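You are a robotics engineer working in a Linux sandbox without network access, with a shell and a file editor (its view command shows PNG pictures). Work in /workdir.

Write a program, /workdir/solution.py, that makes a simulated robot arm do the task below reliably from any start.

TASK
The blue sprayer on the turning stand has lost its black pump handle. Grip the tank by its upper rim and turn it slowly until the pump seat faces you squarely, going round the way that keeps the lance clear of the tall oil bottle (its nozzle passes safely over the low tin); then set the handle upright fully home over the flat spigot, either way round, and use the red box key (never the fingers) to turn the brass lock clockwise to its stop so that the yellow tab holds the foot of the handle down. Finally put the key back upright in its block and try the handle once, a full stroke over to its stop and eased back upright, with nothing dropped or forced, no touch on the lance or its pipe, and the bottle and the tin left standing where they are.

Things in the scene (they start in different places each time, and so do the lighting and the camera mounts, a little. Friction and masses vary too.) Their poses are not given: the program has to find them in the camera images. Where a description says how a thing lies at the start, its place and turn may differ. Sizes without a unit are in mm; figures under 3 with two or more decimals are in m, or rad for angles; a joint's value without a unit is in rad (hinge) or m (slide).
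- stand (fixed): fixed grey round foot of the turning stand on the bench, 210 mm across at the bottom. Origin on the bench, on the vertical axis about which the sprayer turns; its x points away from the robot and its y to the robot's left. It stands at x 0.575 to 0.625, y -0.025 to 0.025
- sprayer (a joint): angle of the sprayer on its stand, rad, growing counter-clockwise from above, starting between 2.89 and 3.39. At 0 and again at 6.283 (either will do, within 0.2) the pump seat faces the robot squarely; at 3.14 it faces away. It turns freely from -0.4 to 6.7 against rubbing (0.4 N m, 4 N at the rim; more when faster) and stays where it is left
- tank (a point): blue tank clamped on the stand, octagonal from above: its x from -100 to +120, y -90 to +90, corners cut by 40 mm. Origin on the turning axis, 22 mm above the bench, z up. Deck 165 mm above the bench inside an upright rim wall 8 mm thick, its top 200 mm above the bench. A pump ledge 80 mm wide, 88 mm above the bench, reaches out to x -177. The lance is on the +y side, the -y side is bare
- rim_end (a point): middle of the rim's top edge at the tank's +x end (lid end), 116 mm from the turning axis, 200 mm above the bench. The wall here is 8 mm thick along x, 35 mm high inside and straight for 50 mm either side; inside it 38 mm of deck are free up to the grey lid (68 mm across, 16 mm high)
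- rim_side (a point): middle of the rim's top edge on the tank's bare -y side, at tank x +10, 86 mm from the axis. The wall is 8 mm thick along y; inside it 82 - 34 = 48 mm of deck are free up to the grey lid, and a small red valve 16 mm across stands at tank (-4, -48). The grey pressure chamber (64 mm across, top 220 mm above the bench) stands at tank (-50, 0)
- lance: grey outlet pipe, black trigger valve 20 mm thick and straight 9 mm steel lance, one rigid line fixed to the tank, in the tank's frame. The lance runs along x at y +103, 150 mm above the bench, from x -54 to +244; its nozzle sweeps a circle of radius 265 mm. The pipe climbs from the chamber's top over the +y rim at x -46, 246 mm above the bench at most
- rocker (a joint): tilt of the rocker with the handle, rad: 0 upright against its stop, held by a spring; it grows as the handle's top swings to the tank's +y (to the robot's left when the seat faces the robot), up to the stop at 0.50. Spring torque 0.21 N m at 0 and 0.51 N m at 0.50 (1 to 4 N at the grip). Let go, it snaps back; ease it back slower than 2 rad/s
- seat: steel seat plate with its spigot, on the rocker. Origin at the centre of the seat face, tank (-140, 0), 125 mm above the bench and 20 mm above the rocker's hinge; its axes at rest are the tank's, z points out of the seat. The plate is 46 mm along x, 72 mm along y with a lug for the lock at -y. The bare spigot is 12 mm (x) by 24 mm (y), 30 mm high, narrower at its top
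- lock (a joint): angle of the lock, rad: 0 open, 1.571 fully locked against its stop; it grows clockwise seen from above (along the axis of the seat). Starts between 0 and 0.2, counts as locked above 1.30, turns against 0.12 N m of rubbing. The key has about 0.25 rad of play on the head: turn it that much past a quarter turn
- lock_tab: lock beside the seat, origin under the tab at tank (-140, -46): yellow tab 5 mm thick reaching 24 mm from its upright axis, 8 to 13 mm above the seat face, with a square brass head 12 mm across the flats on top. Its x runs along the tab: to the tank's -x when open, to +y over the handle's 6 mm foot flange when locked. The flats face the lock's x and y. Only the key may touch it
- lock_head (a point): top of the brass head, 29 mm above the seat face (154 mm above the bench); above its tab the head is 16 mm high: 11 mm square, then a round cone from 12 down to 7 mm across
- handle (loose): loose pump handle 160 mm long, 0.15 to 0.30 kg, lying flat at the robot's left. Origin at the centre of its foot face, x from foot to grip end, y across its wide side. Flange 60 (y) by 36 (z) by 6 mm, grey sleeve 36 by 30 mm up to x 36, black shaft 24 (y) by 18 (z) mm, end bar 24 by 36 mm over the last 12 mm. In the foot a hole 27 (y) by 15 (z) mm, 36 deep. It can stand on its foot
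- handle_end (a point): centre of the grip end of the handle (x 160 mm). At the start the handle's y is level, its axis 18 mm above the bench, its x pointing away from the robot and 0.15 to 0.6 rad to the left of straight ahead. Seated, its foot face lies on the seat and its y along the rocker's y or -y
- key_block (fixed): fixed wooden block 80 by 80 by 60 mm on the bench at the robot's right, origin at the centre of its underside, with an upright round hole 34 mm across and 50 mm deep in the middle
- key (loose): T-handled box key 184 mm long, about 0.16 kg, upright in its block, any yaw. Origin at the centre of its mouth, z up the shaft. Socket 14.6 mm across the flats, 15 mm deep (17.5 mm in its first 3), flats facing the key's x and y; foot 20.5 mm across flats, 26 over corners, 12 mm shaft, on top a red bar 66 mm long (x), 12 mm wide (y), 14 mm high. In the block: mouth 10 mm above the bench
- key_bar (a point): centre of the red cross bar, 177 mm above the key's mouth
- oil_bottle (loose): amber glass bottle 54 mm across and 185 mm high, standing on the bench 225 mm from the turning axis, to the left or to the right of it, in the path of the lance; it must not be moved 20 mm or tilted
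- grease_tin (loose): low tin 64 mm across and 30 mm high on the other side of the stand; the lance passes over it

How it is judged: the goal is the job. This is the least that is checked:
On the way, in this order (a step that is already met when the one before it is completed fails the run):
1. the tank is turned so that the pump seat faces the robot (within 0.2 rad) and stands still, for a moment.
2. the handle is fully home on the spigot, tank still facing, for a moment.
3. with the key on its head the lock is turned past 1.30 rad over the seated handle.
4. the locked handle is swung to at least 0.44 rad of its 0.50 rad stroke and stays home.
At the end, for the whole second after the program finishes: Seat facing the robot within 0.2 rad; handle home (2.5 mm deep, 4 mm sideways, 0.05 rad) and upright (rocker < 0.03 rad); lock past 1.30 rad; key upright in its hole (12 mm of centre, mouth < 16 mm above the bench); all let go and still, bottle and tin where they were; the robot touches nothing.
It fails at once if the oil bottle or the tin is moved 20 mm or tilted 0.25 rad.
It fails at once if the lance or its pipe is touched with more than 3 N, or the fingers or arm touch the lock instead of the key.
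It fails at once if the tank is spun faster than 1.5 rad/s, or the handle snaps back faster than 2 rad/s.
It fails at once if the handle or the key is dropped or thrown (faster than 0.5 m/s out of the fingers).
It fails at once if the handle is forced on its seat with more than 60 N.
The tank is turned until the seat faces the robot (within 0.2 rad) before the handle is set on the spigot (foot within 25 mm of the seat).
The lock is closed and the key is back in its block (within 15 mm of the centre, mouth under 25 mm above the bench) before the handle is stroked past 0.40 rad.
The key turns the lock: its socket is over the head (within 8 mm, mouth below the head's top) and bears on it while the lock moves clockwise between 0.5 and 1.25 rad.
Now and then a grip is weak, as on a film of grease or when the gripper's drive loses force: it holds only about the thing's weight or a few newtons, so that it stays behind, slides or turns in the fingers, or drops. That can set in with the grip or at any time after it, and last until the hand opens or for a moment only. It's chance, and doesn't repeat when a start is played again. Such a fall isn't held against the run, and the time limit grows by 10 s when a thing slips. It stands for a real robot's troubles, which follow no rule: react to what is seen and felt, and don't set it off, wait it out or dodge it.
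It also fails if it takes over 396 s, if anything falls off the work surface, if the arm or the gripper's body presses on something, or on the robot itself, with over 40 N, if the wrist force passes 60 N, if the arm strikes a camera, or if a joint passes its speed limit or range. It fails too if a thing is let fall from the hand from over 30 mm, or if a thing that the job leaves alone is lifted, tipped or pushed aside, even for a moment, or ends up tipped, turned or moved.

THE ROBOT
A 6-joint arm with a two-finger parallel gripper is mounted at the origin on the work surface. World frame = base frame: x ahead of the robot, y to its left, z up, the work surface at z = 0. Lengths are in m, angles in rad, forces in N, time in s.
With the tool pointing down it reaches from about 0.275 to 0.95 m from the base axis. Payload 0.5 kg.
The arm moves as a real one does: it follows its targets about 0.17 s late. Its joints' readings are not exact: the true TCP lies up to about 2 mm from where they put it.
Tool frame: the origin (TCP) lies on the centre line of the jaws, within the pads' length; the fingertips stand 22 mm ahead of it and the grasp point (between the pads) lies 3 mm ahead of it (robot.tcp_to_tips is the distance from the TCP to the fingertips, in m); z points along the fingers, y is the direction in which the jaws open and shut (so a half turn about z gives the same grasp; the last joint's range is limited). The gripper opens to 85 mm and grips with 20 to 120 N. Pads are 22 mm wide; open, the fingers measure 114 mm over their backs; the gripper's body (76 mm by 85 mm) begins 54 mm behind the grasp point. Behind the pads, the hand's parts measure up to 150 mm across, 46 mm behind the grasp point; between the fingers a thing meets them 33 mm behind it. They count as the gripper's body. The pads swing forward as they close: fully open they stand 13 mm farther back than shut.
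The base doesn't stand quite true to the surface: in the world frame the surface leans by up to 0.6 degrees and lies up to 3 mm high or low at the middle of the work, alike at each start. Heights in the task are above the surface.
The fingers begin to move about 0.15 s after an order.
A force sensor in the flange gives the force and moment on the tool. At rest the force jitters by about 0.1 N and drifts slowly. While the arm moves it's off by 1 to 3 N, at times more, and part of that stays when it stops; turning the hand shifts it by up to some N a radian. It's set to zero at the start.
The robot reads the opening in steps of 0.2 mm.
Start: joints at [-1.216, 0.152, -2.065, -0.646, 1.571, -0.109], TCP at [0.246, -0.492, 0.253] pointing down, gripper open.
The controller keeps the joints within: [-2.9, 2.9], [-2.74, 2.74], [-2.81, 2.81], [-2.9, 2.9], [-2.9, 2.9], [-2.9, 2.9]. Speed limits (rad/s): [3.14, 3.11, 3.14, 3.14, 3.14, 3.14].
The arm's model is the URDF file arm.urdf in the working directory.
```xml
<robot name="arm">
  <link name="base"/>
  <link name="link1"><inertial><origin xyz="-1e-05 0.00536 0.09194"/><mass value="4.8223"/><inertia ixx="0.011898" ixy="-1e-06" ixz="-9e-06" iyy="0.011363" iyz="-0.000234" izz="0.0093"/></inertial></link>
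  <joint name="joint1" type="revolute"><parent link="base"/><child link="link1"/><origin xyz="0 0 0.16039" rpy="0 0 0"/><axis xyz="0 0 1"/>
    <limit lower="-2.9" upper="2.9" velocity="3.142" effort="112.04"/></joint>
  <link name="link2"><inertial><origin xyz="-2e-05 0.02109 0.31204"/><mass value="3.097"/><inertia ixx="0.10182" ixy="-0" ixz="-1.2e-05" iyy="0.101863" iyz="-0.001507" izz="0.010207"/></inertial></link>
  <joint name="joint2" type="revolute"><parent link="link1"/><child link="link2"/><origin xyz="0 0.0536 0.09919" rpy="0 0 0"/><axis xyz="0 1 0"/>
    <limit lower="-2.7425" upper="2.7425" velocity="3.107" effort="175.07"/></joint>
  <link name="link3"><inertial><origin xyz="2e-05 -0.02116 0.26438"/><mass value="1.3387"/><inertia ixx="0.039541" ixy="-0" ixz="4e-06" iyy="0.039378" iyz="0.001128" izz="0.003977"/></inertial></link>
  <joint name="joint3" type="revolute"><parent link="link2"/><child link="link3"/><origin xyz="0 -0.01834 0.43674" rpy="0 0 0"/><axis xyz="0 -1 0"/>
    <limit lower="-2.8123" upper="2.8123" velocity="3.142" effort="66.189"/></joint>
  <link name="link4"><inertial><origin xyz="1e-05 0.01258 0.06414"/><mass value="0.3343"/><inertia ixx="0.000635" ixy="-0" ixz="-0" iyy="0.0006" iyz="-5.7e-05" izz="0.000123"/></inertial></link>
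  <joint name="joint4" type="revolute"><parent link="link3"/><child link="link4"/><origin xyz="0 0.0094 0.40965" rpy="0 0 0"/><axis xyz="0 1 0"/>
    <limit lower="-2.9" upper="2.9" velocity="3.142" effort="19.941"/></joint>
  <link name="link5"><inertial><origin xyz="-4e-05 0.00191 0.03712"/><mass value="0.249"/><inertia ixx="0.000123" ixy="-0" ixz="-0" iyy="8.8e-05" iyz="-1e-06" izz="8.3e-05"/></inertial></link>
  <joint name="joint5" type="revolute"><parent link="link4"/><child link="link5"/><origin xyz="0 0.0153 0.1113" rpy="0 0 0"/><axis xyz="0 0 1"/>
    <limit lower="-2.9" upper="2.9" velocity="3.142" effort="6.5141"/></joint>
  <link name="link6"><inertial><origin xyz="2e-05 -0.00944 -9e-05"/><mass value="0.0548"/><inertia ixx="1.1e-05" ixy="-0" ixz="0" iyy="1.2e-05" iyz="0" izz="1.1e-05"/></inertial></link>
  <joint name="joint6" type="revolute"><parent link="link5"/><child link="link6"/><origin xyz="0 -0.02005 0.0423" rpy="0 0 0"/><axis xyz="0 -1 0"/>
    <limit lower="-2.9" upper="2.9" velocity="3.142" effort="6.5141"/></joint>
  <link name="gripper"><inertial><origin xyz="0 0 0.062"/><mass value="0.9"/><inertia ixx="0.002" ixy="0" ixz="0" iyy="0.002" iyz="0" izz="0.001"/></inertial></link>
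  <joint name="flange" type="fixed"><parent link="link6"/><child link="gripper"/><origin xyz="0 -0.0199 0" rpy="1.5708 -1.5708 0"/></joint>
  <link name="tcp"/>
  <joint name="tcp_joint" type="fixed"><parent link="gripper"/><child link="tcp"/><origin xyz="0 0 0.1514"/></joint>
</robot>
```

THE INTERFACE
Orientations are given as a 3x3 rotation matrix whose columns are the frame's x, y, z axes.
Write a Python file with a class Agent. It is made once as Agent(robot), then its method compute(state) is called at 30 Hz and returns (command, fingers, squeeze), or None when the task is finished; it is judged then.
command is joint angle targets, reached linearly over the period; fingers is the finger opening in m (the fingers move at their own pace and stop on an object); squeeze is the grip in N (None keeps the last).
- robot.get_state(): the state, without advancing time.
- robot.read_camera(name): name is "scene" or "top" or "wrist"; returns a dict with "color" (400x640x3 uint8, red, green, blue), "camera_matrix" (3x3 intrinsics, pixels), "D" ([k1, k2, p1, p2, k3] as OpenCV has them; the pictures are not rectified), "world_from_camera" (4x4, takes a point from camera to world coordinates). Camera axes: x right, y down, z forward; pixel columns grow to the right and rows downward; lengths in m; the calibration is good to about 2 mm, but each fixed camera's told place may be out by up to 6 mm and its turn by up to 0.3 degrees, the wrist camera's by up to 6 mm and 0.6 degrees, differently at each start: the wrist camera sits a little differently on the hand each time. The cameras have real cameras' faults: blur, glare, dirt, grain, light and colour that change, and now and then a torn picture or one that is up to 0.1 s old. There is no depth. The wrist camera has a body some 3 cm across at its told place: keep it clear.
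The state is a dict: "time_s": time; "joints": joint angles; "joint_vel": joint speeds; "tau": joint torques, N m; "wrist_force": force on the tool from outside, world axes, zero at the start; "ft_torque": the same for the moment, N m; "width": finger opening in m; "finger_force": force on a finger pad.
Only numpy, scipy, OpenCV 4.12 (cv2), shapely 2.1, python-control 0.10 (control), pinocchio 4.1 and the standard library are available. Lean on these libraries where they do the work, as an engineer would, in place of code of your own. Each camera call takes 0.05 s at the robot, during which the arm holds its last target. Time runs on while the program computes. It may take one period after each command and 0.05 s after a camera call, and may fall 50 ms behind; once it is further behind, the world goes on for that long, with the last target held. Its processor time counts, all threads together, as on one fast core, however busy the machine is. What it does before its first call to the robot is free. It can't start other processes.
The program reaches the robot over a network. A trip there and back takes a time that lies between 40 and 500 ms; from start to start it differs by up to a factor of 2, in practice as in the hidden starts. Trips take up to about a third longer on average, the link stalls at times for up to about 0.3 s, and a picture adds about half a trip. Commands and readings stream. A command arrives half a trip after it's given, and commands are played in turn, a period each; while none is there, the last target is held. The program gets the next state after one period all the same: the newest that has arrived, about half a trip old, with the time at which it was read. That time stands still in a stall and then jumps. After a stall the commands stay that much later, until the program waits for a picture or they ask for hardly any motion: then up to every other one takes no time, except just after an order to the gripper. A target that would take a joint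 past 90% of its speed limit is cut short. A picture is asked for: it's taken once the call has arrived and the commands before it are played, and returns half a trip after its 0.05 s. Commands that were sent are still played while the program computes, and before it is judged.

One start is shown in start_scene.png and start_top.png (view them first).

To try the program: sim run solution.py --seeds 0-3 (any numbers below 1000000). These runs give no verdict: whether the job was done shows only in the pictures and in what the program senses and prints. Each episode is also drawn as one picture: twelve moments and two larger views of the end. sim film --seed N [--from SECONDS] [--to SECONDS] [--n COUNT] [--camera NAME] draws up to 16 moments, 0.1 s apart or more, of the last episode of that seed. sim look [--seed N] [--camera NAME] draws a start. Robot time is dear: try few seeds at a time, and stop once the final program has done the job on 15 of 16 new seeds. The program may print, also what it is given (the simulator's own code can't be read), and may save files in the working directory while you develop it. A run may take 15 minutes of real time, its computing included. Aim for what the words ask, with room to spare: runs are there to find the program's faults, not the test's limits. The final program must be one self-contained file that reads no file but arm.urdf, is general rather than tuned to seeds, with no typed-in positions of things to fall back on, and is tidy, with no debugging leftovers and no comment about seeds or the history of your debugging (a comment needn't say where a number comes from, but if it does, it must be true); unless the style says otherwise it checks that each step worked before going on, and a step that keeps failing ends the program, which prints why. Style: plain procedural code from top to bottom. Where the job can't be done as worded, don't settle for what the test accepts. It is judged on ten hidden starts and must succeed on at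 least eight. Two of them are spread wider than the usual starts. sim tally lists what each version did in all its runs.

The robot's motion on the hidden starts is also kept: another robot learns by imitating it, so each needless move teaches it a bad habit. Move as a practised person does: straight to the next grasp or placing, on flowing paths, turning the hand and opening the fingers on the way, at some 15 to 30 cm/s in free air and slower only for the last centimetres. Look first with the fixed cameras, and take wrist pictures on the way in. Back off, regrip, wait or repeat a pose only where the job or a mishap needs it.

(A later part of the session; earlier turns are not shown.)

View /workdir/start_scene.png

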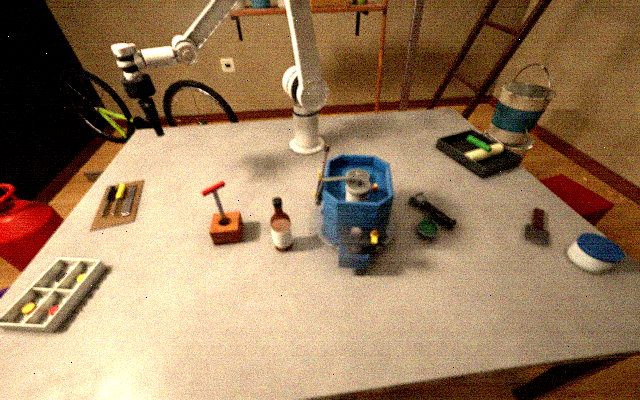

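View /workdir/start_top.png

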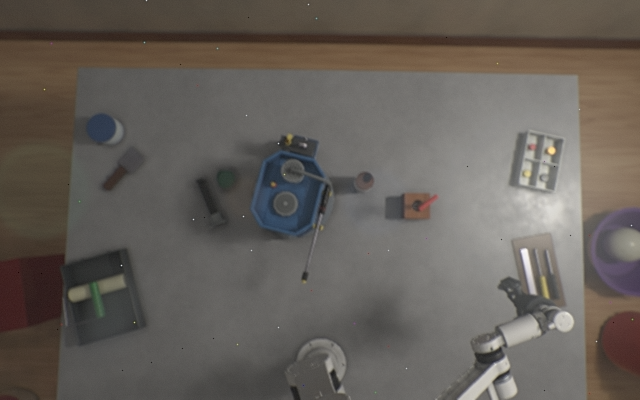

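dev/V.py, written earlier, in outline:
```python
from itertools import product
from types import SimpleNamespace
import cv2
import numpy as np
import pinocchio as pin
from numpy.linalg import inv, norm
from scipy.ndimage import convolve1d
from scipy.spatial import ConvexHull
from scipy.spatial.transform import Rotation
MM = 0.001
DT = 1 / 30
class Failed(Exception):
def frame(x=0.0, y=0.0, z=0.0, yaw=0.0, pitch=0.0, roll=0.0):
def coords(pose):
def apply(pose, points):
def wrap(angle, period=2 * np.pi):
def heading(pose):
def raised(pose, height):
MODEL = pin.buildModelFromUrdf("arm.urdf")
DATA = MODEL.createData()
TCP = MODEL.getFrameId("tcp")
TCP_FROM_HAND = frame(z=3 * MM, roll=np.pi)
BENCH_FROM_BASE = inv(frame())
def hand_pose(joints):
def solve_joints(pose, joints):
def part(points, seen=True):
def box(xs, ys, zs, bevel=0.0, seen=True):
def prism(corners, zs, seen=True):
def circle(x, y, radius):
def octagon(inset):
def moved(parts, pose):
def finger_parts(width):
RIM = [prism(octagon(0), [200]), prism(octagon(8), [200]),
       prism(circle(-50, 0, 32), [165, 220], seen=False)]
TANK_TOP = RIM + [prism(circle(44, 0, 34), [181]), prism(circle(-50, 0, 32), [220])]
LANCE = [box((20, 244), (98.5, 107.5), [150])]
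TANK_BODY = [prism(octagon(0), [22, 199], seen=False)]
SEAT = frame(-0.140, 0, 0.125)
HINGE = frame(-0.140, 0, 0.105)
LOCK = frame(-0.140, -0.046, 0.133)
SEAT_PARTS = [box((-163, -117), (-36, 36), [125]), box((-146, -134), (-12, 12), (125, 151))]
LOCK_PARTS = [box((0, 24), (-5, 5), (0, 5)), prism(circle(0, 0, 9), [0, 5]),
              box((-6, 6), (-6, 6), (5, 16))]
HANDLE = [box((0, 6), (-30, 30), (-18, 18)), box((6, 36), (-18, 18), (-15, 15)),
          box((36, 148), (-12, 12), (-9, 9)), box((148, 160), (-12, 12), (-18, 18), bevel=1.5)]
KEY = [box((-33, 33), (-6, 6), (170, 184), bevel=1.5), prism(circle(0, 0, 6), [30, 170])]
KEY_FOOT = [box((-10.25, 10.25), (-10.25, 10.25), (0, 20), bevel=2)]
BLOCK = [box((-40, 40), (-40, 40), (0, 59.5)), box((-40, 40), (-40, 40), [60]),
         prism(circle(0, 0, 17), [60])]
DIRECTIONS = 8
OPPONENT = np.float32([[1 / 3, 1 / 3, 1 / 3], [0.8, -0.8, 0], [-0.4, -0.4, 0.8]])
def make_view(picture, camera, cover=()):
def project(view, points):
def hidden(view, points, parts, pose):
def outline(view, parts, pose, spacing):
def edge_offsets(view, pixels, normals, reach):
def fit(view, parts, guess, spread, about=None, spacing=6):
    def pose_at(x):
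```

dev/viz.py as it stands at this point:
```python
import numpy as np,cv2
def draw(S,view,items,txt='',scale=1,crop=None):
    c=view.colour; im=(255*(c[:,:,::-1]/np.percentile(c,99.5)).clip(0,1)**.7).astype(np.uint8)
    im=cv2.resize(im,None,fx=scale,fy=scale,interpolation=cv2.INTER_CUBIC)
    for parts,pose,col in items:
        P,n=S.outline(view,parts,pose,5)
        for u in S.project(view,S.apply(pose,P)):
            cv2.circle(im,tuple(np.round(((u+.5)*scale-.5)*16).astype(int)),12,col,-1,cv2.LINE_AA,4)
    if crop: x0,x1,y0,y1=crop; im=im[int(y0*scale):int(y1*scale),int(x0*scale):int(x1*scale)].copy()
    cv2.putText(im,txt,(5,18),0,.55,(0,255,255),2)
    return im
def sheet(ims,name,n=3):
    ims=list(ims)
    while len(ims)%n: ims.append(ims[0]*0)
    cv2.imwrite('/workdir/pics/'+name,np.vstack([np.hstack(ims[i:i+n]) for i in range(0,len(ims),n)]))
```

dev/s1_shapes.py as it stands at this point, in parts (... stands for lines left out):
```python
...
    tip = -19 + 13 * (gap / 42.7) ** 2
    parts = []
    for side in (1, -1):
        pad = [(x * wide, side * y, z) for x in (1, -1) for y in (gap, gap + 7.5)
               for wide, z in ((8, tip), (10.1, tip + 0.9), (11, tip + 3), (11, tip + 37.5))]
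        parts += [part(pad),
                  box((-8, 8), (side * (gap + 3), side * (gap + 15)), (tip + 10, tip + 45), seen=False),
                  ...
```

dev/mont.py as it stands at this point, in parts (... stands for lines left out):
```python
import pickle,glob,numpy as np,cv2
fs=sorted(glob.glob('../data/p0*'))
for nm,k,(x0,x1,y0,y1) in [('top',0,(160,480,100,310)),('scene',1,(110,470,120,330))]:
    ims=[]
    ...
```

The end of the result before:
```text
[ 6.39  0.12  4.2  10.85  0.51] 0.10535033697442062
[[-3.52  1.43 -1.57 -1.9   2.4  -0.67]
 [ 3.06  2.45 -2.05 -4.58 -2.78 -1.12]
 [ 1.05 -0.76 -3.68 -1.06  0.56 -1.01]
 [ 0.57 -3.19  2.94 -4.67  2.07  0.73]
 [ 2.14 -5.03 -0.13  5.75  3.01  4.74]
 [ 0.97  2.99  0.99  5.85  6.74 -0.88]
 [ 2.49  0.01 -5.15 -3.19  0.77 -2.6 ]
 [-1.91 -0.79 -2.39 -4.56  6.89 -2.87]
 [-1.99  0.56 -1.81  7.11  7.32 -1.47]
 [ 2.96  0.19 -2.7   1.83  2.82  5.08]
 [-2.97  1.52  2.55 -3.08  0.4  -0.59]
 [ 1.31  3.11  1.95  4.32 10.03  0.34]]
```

```bash
cd /workdir/dev; python - <<'E'
s=open('s1_shapes.py').read()
s=s.replace("gap + 7.5)","gap + 6.4)").replace("((8, tip), (10.1, tip + 0.9), (11, tip + 3), (11, tip + 37.5))","((6.8, tip), (9.7, tip + 1.2), (10.9, tip + 4.2), (11.3, tip + 37.5))")
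open('s1_shapes.py','w').write(s)
E
cat > s3_find.py <<'E'
# ---------------------------------------------------------------- finding things from above

CELL = 3 * MM
GRID = np.dstack(np.meshgrid(np.arange(0.15, 0.90, CELL), np.arange(-0.62, 0.62, CELL), indexing="ij"))


def plan_colours(view, height):
    """Log colours on GRID at a height, relative to the bench's grey."""
    pixels = project(view, np.dstack([GRID, np.full(GRID.shape[:2], height)])).astype(np.float32)
    colours = np.log(cv2.remap(view.colour, pixels, None, cv2.INTER_LINEAR, borderMode=cv2.BORDER_REPLICATE) + 8)
    return np.moveaxis(colours - np.median(colours[::3, ::3], axis=(0, 1)), 2, 0)


def patch_mean(image, length, width, yaw=0.0, aside=0.0):
    """Mean of a plan image over a rectangle round each cell, turned by yaw and set aside."""
    x, y = np.mgrid[-24:25, -24:25] * CELL
    along, across = x * np.cos(yaw) + y * np.sin(yaw), y * np.cos(yaw) - x * np.sin(yaw)
    kernel = np.float32((abs(along) <= length / 2) & (abs(across - aside) <= width / 2))
    return cv2.filter2D(image, -1, kernel / kernel.sum())


def peak(score, where=True):
    score = np.where(where, score, -np.inf)
    cell = np.unravel_index(np.argmax(score), score.shape)
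    return GRID[cell], score[cell]


def distance_map(pose):
    return norm(GRID - pose[:2, 3], axis=2)


def best_fit(view, parts, guesses, spread, **options):
    return max((fit(view, parts, guess, spread, **options) for guess in guesses), key=lambda found: found[1])


def find_tank(view, yaws):
    red, _, blue = plan_colours(view, 0.200)
    middle, _ = peak(cv2.blur(np.clip(blue - red, 0, 0.5), (65, 65)), abs(GRID[..., 1]) < 0.2)
    guesses = [frame(*middle, 0, yaw) @ frame(-0.005) for yaw in yaws]
    return best_fit(view, TANK_TOP + LANCE, guesses, (0.025, 0.025, 0, 0.15, 0, 0), spacing=3)


def find_bottle(view, tank):
    """The bottle is the amber thing on the lance's circle, opposite the green tin."""
    offset = GRID - tank[:2, 3]
    ring = (abs(distance_map(tank) - 0.225) < 0.012) & (abs(offset[..., 1]) > 0.12)
    red, green, _ = plan_colours(view, 0.115)
    amber = patch_mean(red - green, 0.04, 0.04)
    red, green, _ = plan_colours(view, 0.025)
    tin = patch_mean(green - red, 0.045, 0.045)
    sides = [(peak(amber, ring & (side * offset[..., 1] > 0)), peak(tin, ring & (side * offset[..., 1] < 0)))
             for side in (1, -1)]
    scores = [bottle[1] + other[1] for bottle, other in sides]
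    return frame(*sides[np.argmax(scores)][0][0]), abs(scores[0] - scores[1])


def find_lying_handle(view, where, yaws):
    """The shaft is a bar that is darker than the bench on both its sides."""
    light = plan_colours(view, 0.022).mean(axis=0)
    bars = []
    for yaw in yaws:
        left, middle, right = (patch_mean(light, 0.115, 0.015, yaw, aside) for aside in (0.024, 0, -0.024))
        bars.append((*peak(np.minimum(left, right) - middle, where), yaw))
    centre, _, yaw = max(bars, key=lambda bar: bar[1])
    guesses = [frame(*centre, 0.018, yaw + turn) @ frame(-0.098) for turn in (0, np.pi)]
    found = [fit(view, HANDLE, guess, (0.02, 0.008, 0, 0.12, 0, 0), guess @ frame(0.09), 2) for guess in guesses]
    return max(found, key=lambda f: f[1])


def find_block(view, tank):
    red, green, blue = plan_colours(view, 0.060)
    brown = patch_mean(np.clip(2 * red - green - blue, 0, 0.8), 0.08, 0.08)
    centre, _ = peak(brown, (GRID[..., 1] < 0) & (distance_map(tank) > 0.24) & (norm(GRID, axis=2) > 0.3))
    guesses = [frame(*centre, 0, yaw) for yaw in (0, -0.5, 0.5)]
    return best_fit(view, BLOCK, guesses, (0.015, 0.015, 0, 0.25, 0, 0), spacing=2)


def find_bar(view, height, where):
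    """Middle and direction of the key's red bar at a height, and how red it is."""
    red, green, blue = plan_colours(view, height)
    redness = red - green - 0.7 * abs(green - blue)
    bars = [(*peak(patch_mean(redness, 0.06, 0.011, yaw), where), yaw) for yaw in np.arange(16) * np.pi / 16]
    centre, score, yaw = max(bars, key=lambda bar: bar[1])
    return frame(*centre, height, yaw), score


E
cat s0_head.py s1_shapes.py s2_vision.py s3_find.py > V.py
cat > t3.py <<'E'
import V as S,pickle,glob,time,numpy as np
from V import *
from viz import *
np.set_printoptions(precision=3,suppress=True,linewidth=190)
ims=[]
for f in sorted(glob.glob('../data/p0*')):
    d=pickle.load(open(f,'rb')); p=d['pics'][0]
    t=time.time(); v=make_view(p,p['world_from_camera'])
    tank,q=find_tank(v,np.pi+np.array([-.25,0,.25])); b,qb=find_bottle(v,tank)
    h,qh=find_lying_handle(v,(GRID[...,1]>.15)&(distance_map(tank)>.18)&(GRID[...,1]<.55),np.arange(-.1,1,.1))
    bl,ql=find_block(v,tank); bar,qk=find_bar(v,.182,distance_map(bl)<.02)
    print(coords(tank)[[0,1,3]],round(q,2),'bot',coords(inv(frame(*tank[:3,3]))@b)[:2],round(qb,2),'h',coords(h)[[0,1,3]],round(qh,2),'bot in h',(inv(h)@b)[:2,3],'bl',coords(bl)[[0,1,3]],round(ql,2),coords(bar)[[0,1,3]],round(qk,2),round(time.time()-t,2))
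    ims.append(draw(S,v,[(TANK_TOP+LANCE,tank,(0,255,0)),(HANDLE,h,(0,255,0)),(BLOCK,bl,(0,255,0)),(KEY,bar@frame(z=-.177),(255,255,0)),([prism(circle(0,0,27),[0,110])],b,(0,0,255))],scale=2,crop=(170,510,110,310)))
sheet(ims,'a.png',3)
E
python t3.py
cat > t4.py <<'E'
import V as S,pickle,glob,time,numpy as np
from V import *
from viz import *
np.set_printoptions(precision=1,suppress=True,linewidth=190)
log,pics=pickle.load(open('../data/p1.pkl','rb')); P={p['tag']:p for p in pics}
p=P['top']; v=make_view(p,p['world_from_camera']); tank,q=find_tank(v,np.pi+np.array([-.25,0,.25]))
h,qh=find_lying_handle(v,(GRID[...,1]>.15)&(distance_map(tank)>.18)&(GRID[...,1]<.55),np.arange(-.1,1,.1));bl,ql=find_block(v,tank); bar,qk=find_bar(v,.182,distance_map(bl)<.02)
print(coords(tank)*1e3,coords(h)*1e3,coords(bl)*1e3,coords(bar)*1e3)
p=P['start']; told=inv(hand_pose(p['state']['joints']))@p['world_from_camera']; print(told.round(5).tolist())
F=finger_parts(.0854); T,q=fit(make_view(p,told),F,np.eye(4),[.008,.008,.008,.012,.012,.012],about=told); mount=inv(T)@told
ims=[]
def vw(t):
    p=P[t]; H=p['world_from_camera']@inv(told); return make_view(p,H@mount,[(finger_parts(p['state']['width']),H)])
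for t in ['tank','tank2','tank3','seat','seat2']:
    v=vw(t); parts=(RIM if 'tank' in t else TANK_BODY)+SEAT_PARTS+moved(LOCK_PARTS,LOCK@frame(yaw=np.pi-.1))
    T,q=fit(v,parts,tank,[.015,.015,.006,.06,0,0] if 'tank' in t else [.003,.003,.004,.02,0,0]); print(t,coords(T)*1e3,q,(T@SEAT)[:3,3]*1e3)
    if t=='tank2': tank=T
    ims.append(draw(S,v,[(parts,T,(0,255,0)),(TANK_TOP[3:],T,(0,0,255))],t,1.5))
for t in ['mid','handle','place','tank3']:
    v=vw(t); T,q=fit(v,HANDLE,h,[.015,.015,.004,.08,0,0],h@frame(.08)); print(t,coords(T)*1e3,q); ims.append(draw(S,v,[(HANDLE,T,(0,255,0))],t,1.5))
for t in ['key','key2']:
    v=vw(t); T,q=fit(v,KEY,bar@frame(z=-.172),[.015,.015,.004,.2,0,0]); print(t,coords(T)*1e3,q)
    v.cover.append((KEY,T)); B,q=fit(v,BLOCK,bl,[.015,.015,.004,.1,0,0]); print(t,coords(B)*1e3,q); ims.append(draw(S,v,[(KEY,T,(0,255,0)),(BLOCK,B,(255,255,0))],t,1.5))
sheet(ims[:6],'b.png',2);sheet(ims[6:],'c.png',2)
E
python t4.py
```

View /workdir/pics/a.png

View /workdir/pics/b.png

View /workdir/pics/c.png

```text
[ 0.542 -0.037 -2.922] 0.81 bot [ 0.034 -0.211] 0.39 h [0.48  0.255 0.101] 0.89 bot in h [ 0.045 -0.51 ] bl [ 0.423 -0.493 -0.008] 1.0 [ 0.423 -0.494  1.374] 0.42 1.73
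[ 0.566 -0.016  2.89 ] 0.87 bot [0.049 0.215] 0.35 h [0.333 0.365 0.584] 0.83 bot in h [ 0.144 -0.294] bl [ 0.551 -0.419 -0.017] 0.89 [ 0.549 -0.422  0.393] 0.49 1.49
[ 0.563  0.044 -3.094] 0.86 bot [0.04  0.212] 0.44 h [0.456 0.362 0.047] 0.7 bot in h [ 0.142 -0.112] bl [ 0.514 -0.297 -0.026] 1.0 [ 0.516 -0.296  1.178] 0.58 1.63
[ 0.611 -0.069  2.929] 0.86 bot [0.037 0.214] 0.43 h [0.363 0.326 0.774] 0.87 bot in h [ 0.077 -0.328] bl [ 0.492 -0.443 -0.049] 0.93 [ 0.492 -0.446  0.589] 0.54 1.43
[0.529 0.062 3.02 ] 0.87 bot [0.044 0.209] 0.37 h [0.418 0.367 0.11 ] 0.85 bot in h [ 0.144 -0.113] bl [ 0.43  -0.338 -0.014] 0.87 [ 0.429 -0.341  0.589] 0.5 1.32
[0.591 0.018 2.938] 0.88 bot [ 0.039 -0.218] 0.28 h [0.381 0.349 0.569] 0.8 bot in h [-0.086 -0.597] bl [ 0.544 -0.419  0.008] 0.94 [ 0.546 -0.422  2.553] 0.49 1.61
[0.58  0.082 3.066] 0.84 bot [ 0.032 -0.219] 0.33 h [0.397 0.38  0.17 ] 0.72 bot in h [ 0.124 -0.546] bl [ 0.496 -0.275  0.004] 0.97 [ 0.495 -0.275  0.785] 0.6 1.29
[0.57  0.04  3.009] 0.88 bot [ 0.039 -0.216] 0.28 h [0.395 0.354 0.294] 0.76 bot in h [ 0.051 -0.57 ] bl [ 0.442 -0.385 -0.02 ] 0.91 [ 0.444 -0.383  1.178] 0.53 1.68
[ 0.56   0.011 -2.995] 0.88 bot [0.04  0.209] 0.43 h [0.402 0.372 0.233] 0.66 bot in h [ 0.157 -0.194] bl [ 0.438 -0.369  0.02 ] 0.96 [ 0.438 -0.371  1.571] 0.58 1.85
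[ 0.55   0.014 -3.003] 0.89 bot [ 0.038 -0.22 ] 0.29 h [0.336 0.321 0.604] 0.77 bot in h [-0.092 -0.577] bl [ 0.445 -0.288  0.03 ] 0.87 [ 0.444 -0.287  1.178] 0.44 1.74
[0.594 0.019 2.967] 0.89 bot [0.036 0.213] 0.46 h [0.454 0.306 0.162] 0.74 bot in h [ 0.162 -0.102] bl [ 0.519 -0.321 -0.012] 0.94 [ 0.519 -0.323  0.   ] 0.54 1.63
[0.565 0.043 2.91 ] 0.9 bot [0.05 0.21] 0.33 h [0.28  0.355 0.308] 0.67 bot in h [ 0.289 -0.199] bl [ 0.379 -0.282 -0.022] 0.94 [ 0.381 -0.284  2.749] 0.35 1.63
[  542.2   -37.3     0.  -2922.1     0.      0. ] [479.8 254.8  18.   99.3  -0.    0. ] [ 423.1 -492.6    0.    -9.9    0.     0. ] [ 423.  -494.   182.  1374.4   -0.     0. ]
[[-0.00037, -0.95908, -0.28312, 0.07278], [-1.0, 0.00069, -0.00105, -0.01832], [0.0012, 0.28312, -0.95908, 0.12307], [0.0, 0.0, 0.0, 1.0]]
tank [  549.6   -44.3     2.4 -2917.8     0.      0. ] 0.6541850220264317 [686.1 -13.2 127.4]
tank2 [  549.2   -44.4     4.3 -2915.5     0.      0. ] 0.6208651399491094 [685.7 -13.  129.3]
tank3 [  549.8   -43.9     2.3 -2913.9     0.      0. ] 0.7407407407407407 [686.2 -12.3 127.3]
seat [  548.8   -45.1     3.3 -2914.5     0.      0. ] 0.8145161290322581 [685.2 -13.5 128.3]
seat2 [  548.4   -45.3     2.7 -2915.5     0.      0. ] 0.7714285714285715 [684.9 -13.9 127.7]
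mid [484.7 247.8  19.8 137.7  -0.    0. ] 0.8207547169811321
handle [484.1 245.7  18.5 113.1  -0.    0. ] 0.9274193548387096
place [485.9 246.2  18.4 117.   -0.    0. ] 0.8932038834951457
tank3 [485.7 249.6  18.4 106.5  -0.    0. ] 0.8791208791208791
key [ 424.8 -504.2    8.1 1388.2   -0.     0. ] 1.0
key [ 428.6 -504.3    1.     2.6   -0.     0. ] 0.94375
key2 [ 424.3 -505.5    8.8 1378.4   -0.     0. ] 0.9565217391304348
key2 [ 428.4 -504.7    1.1    2.8   -0.     0. ] 0.875
```

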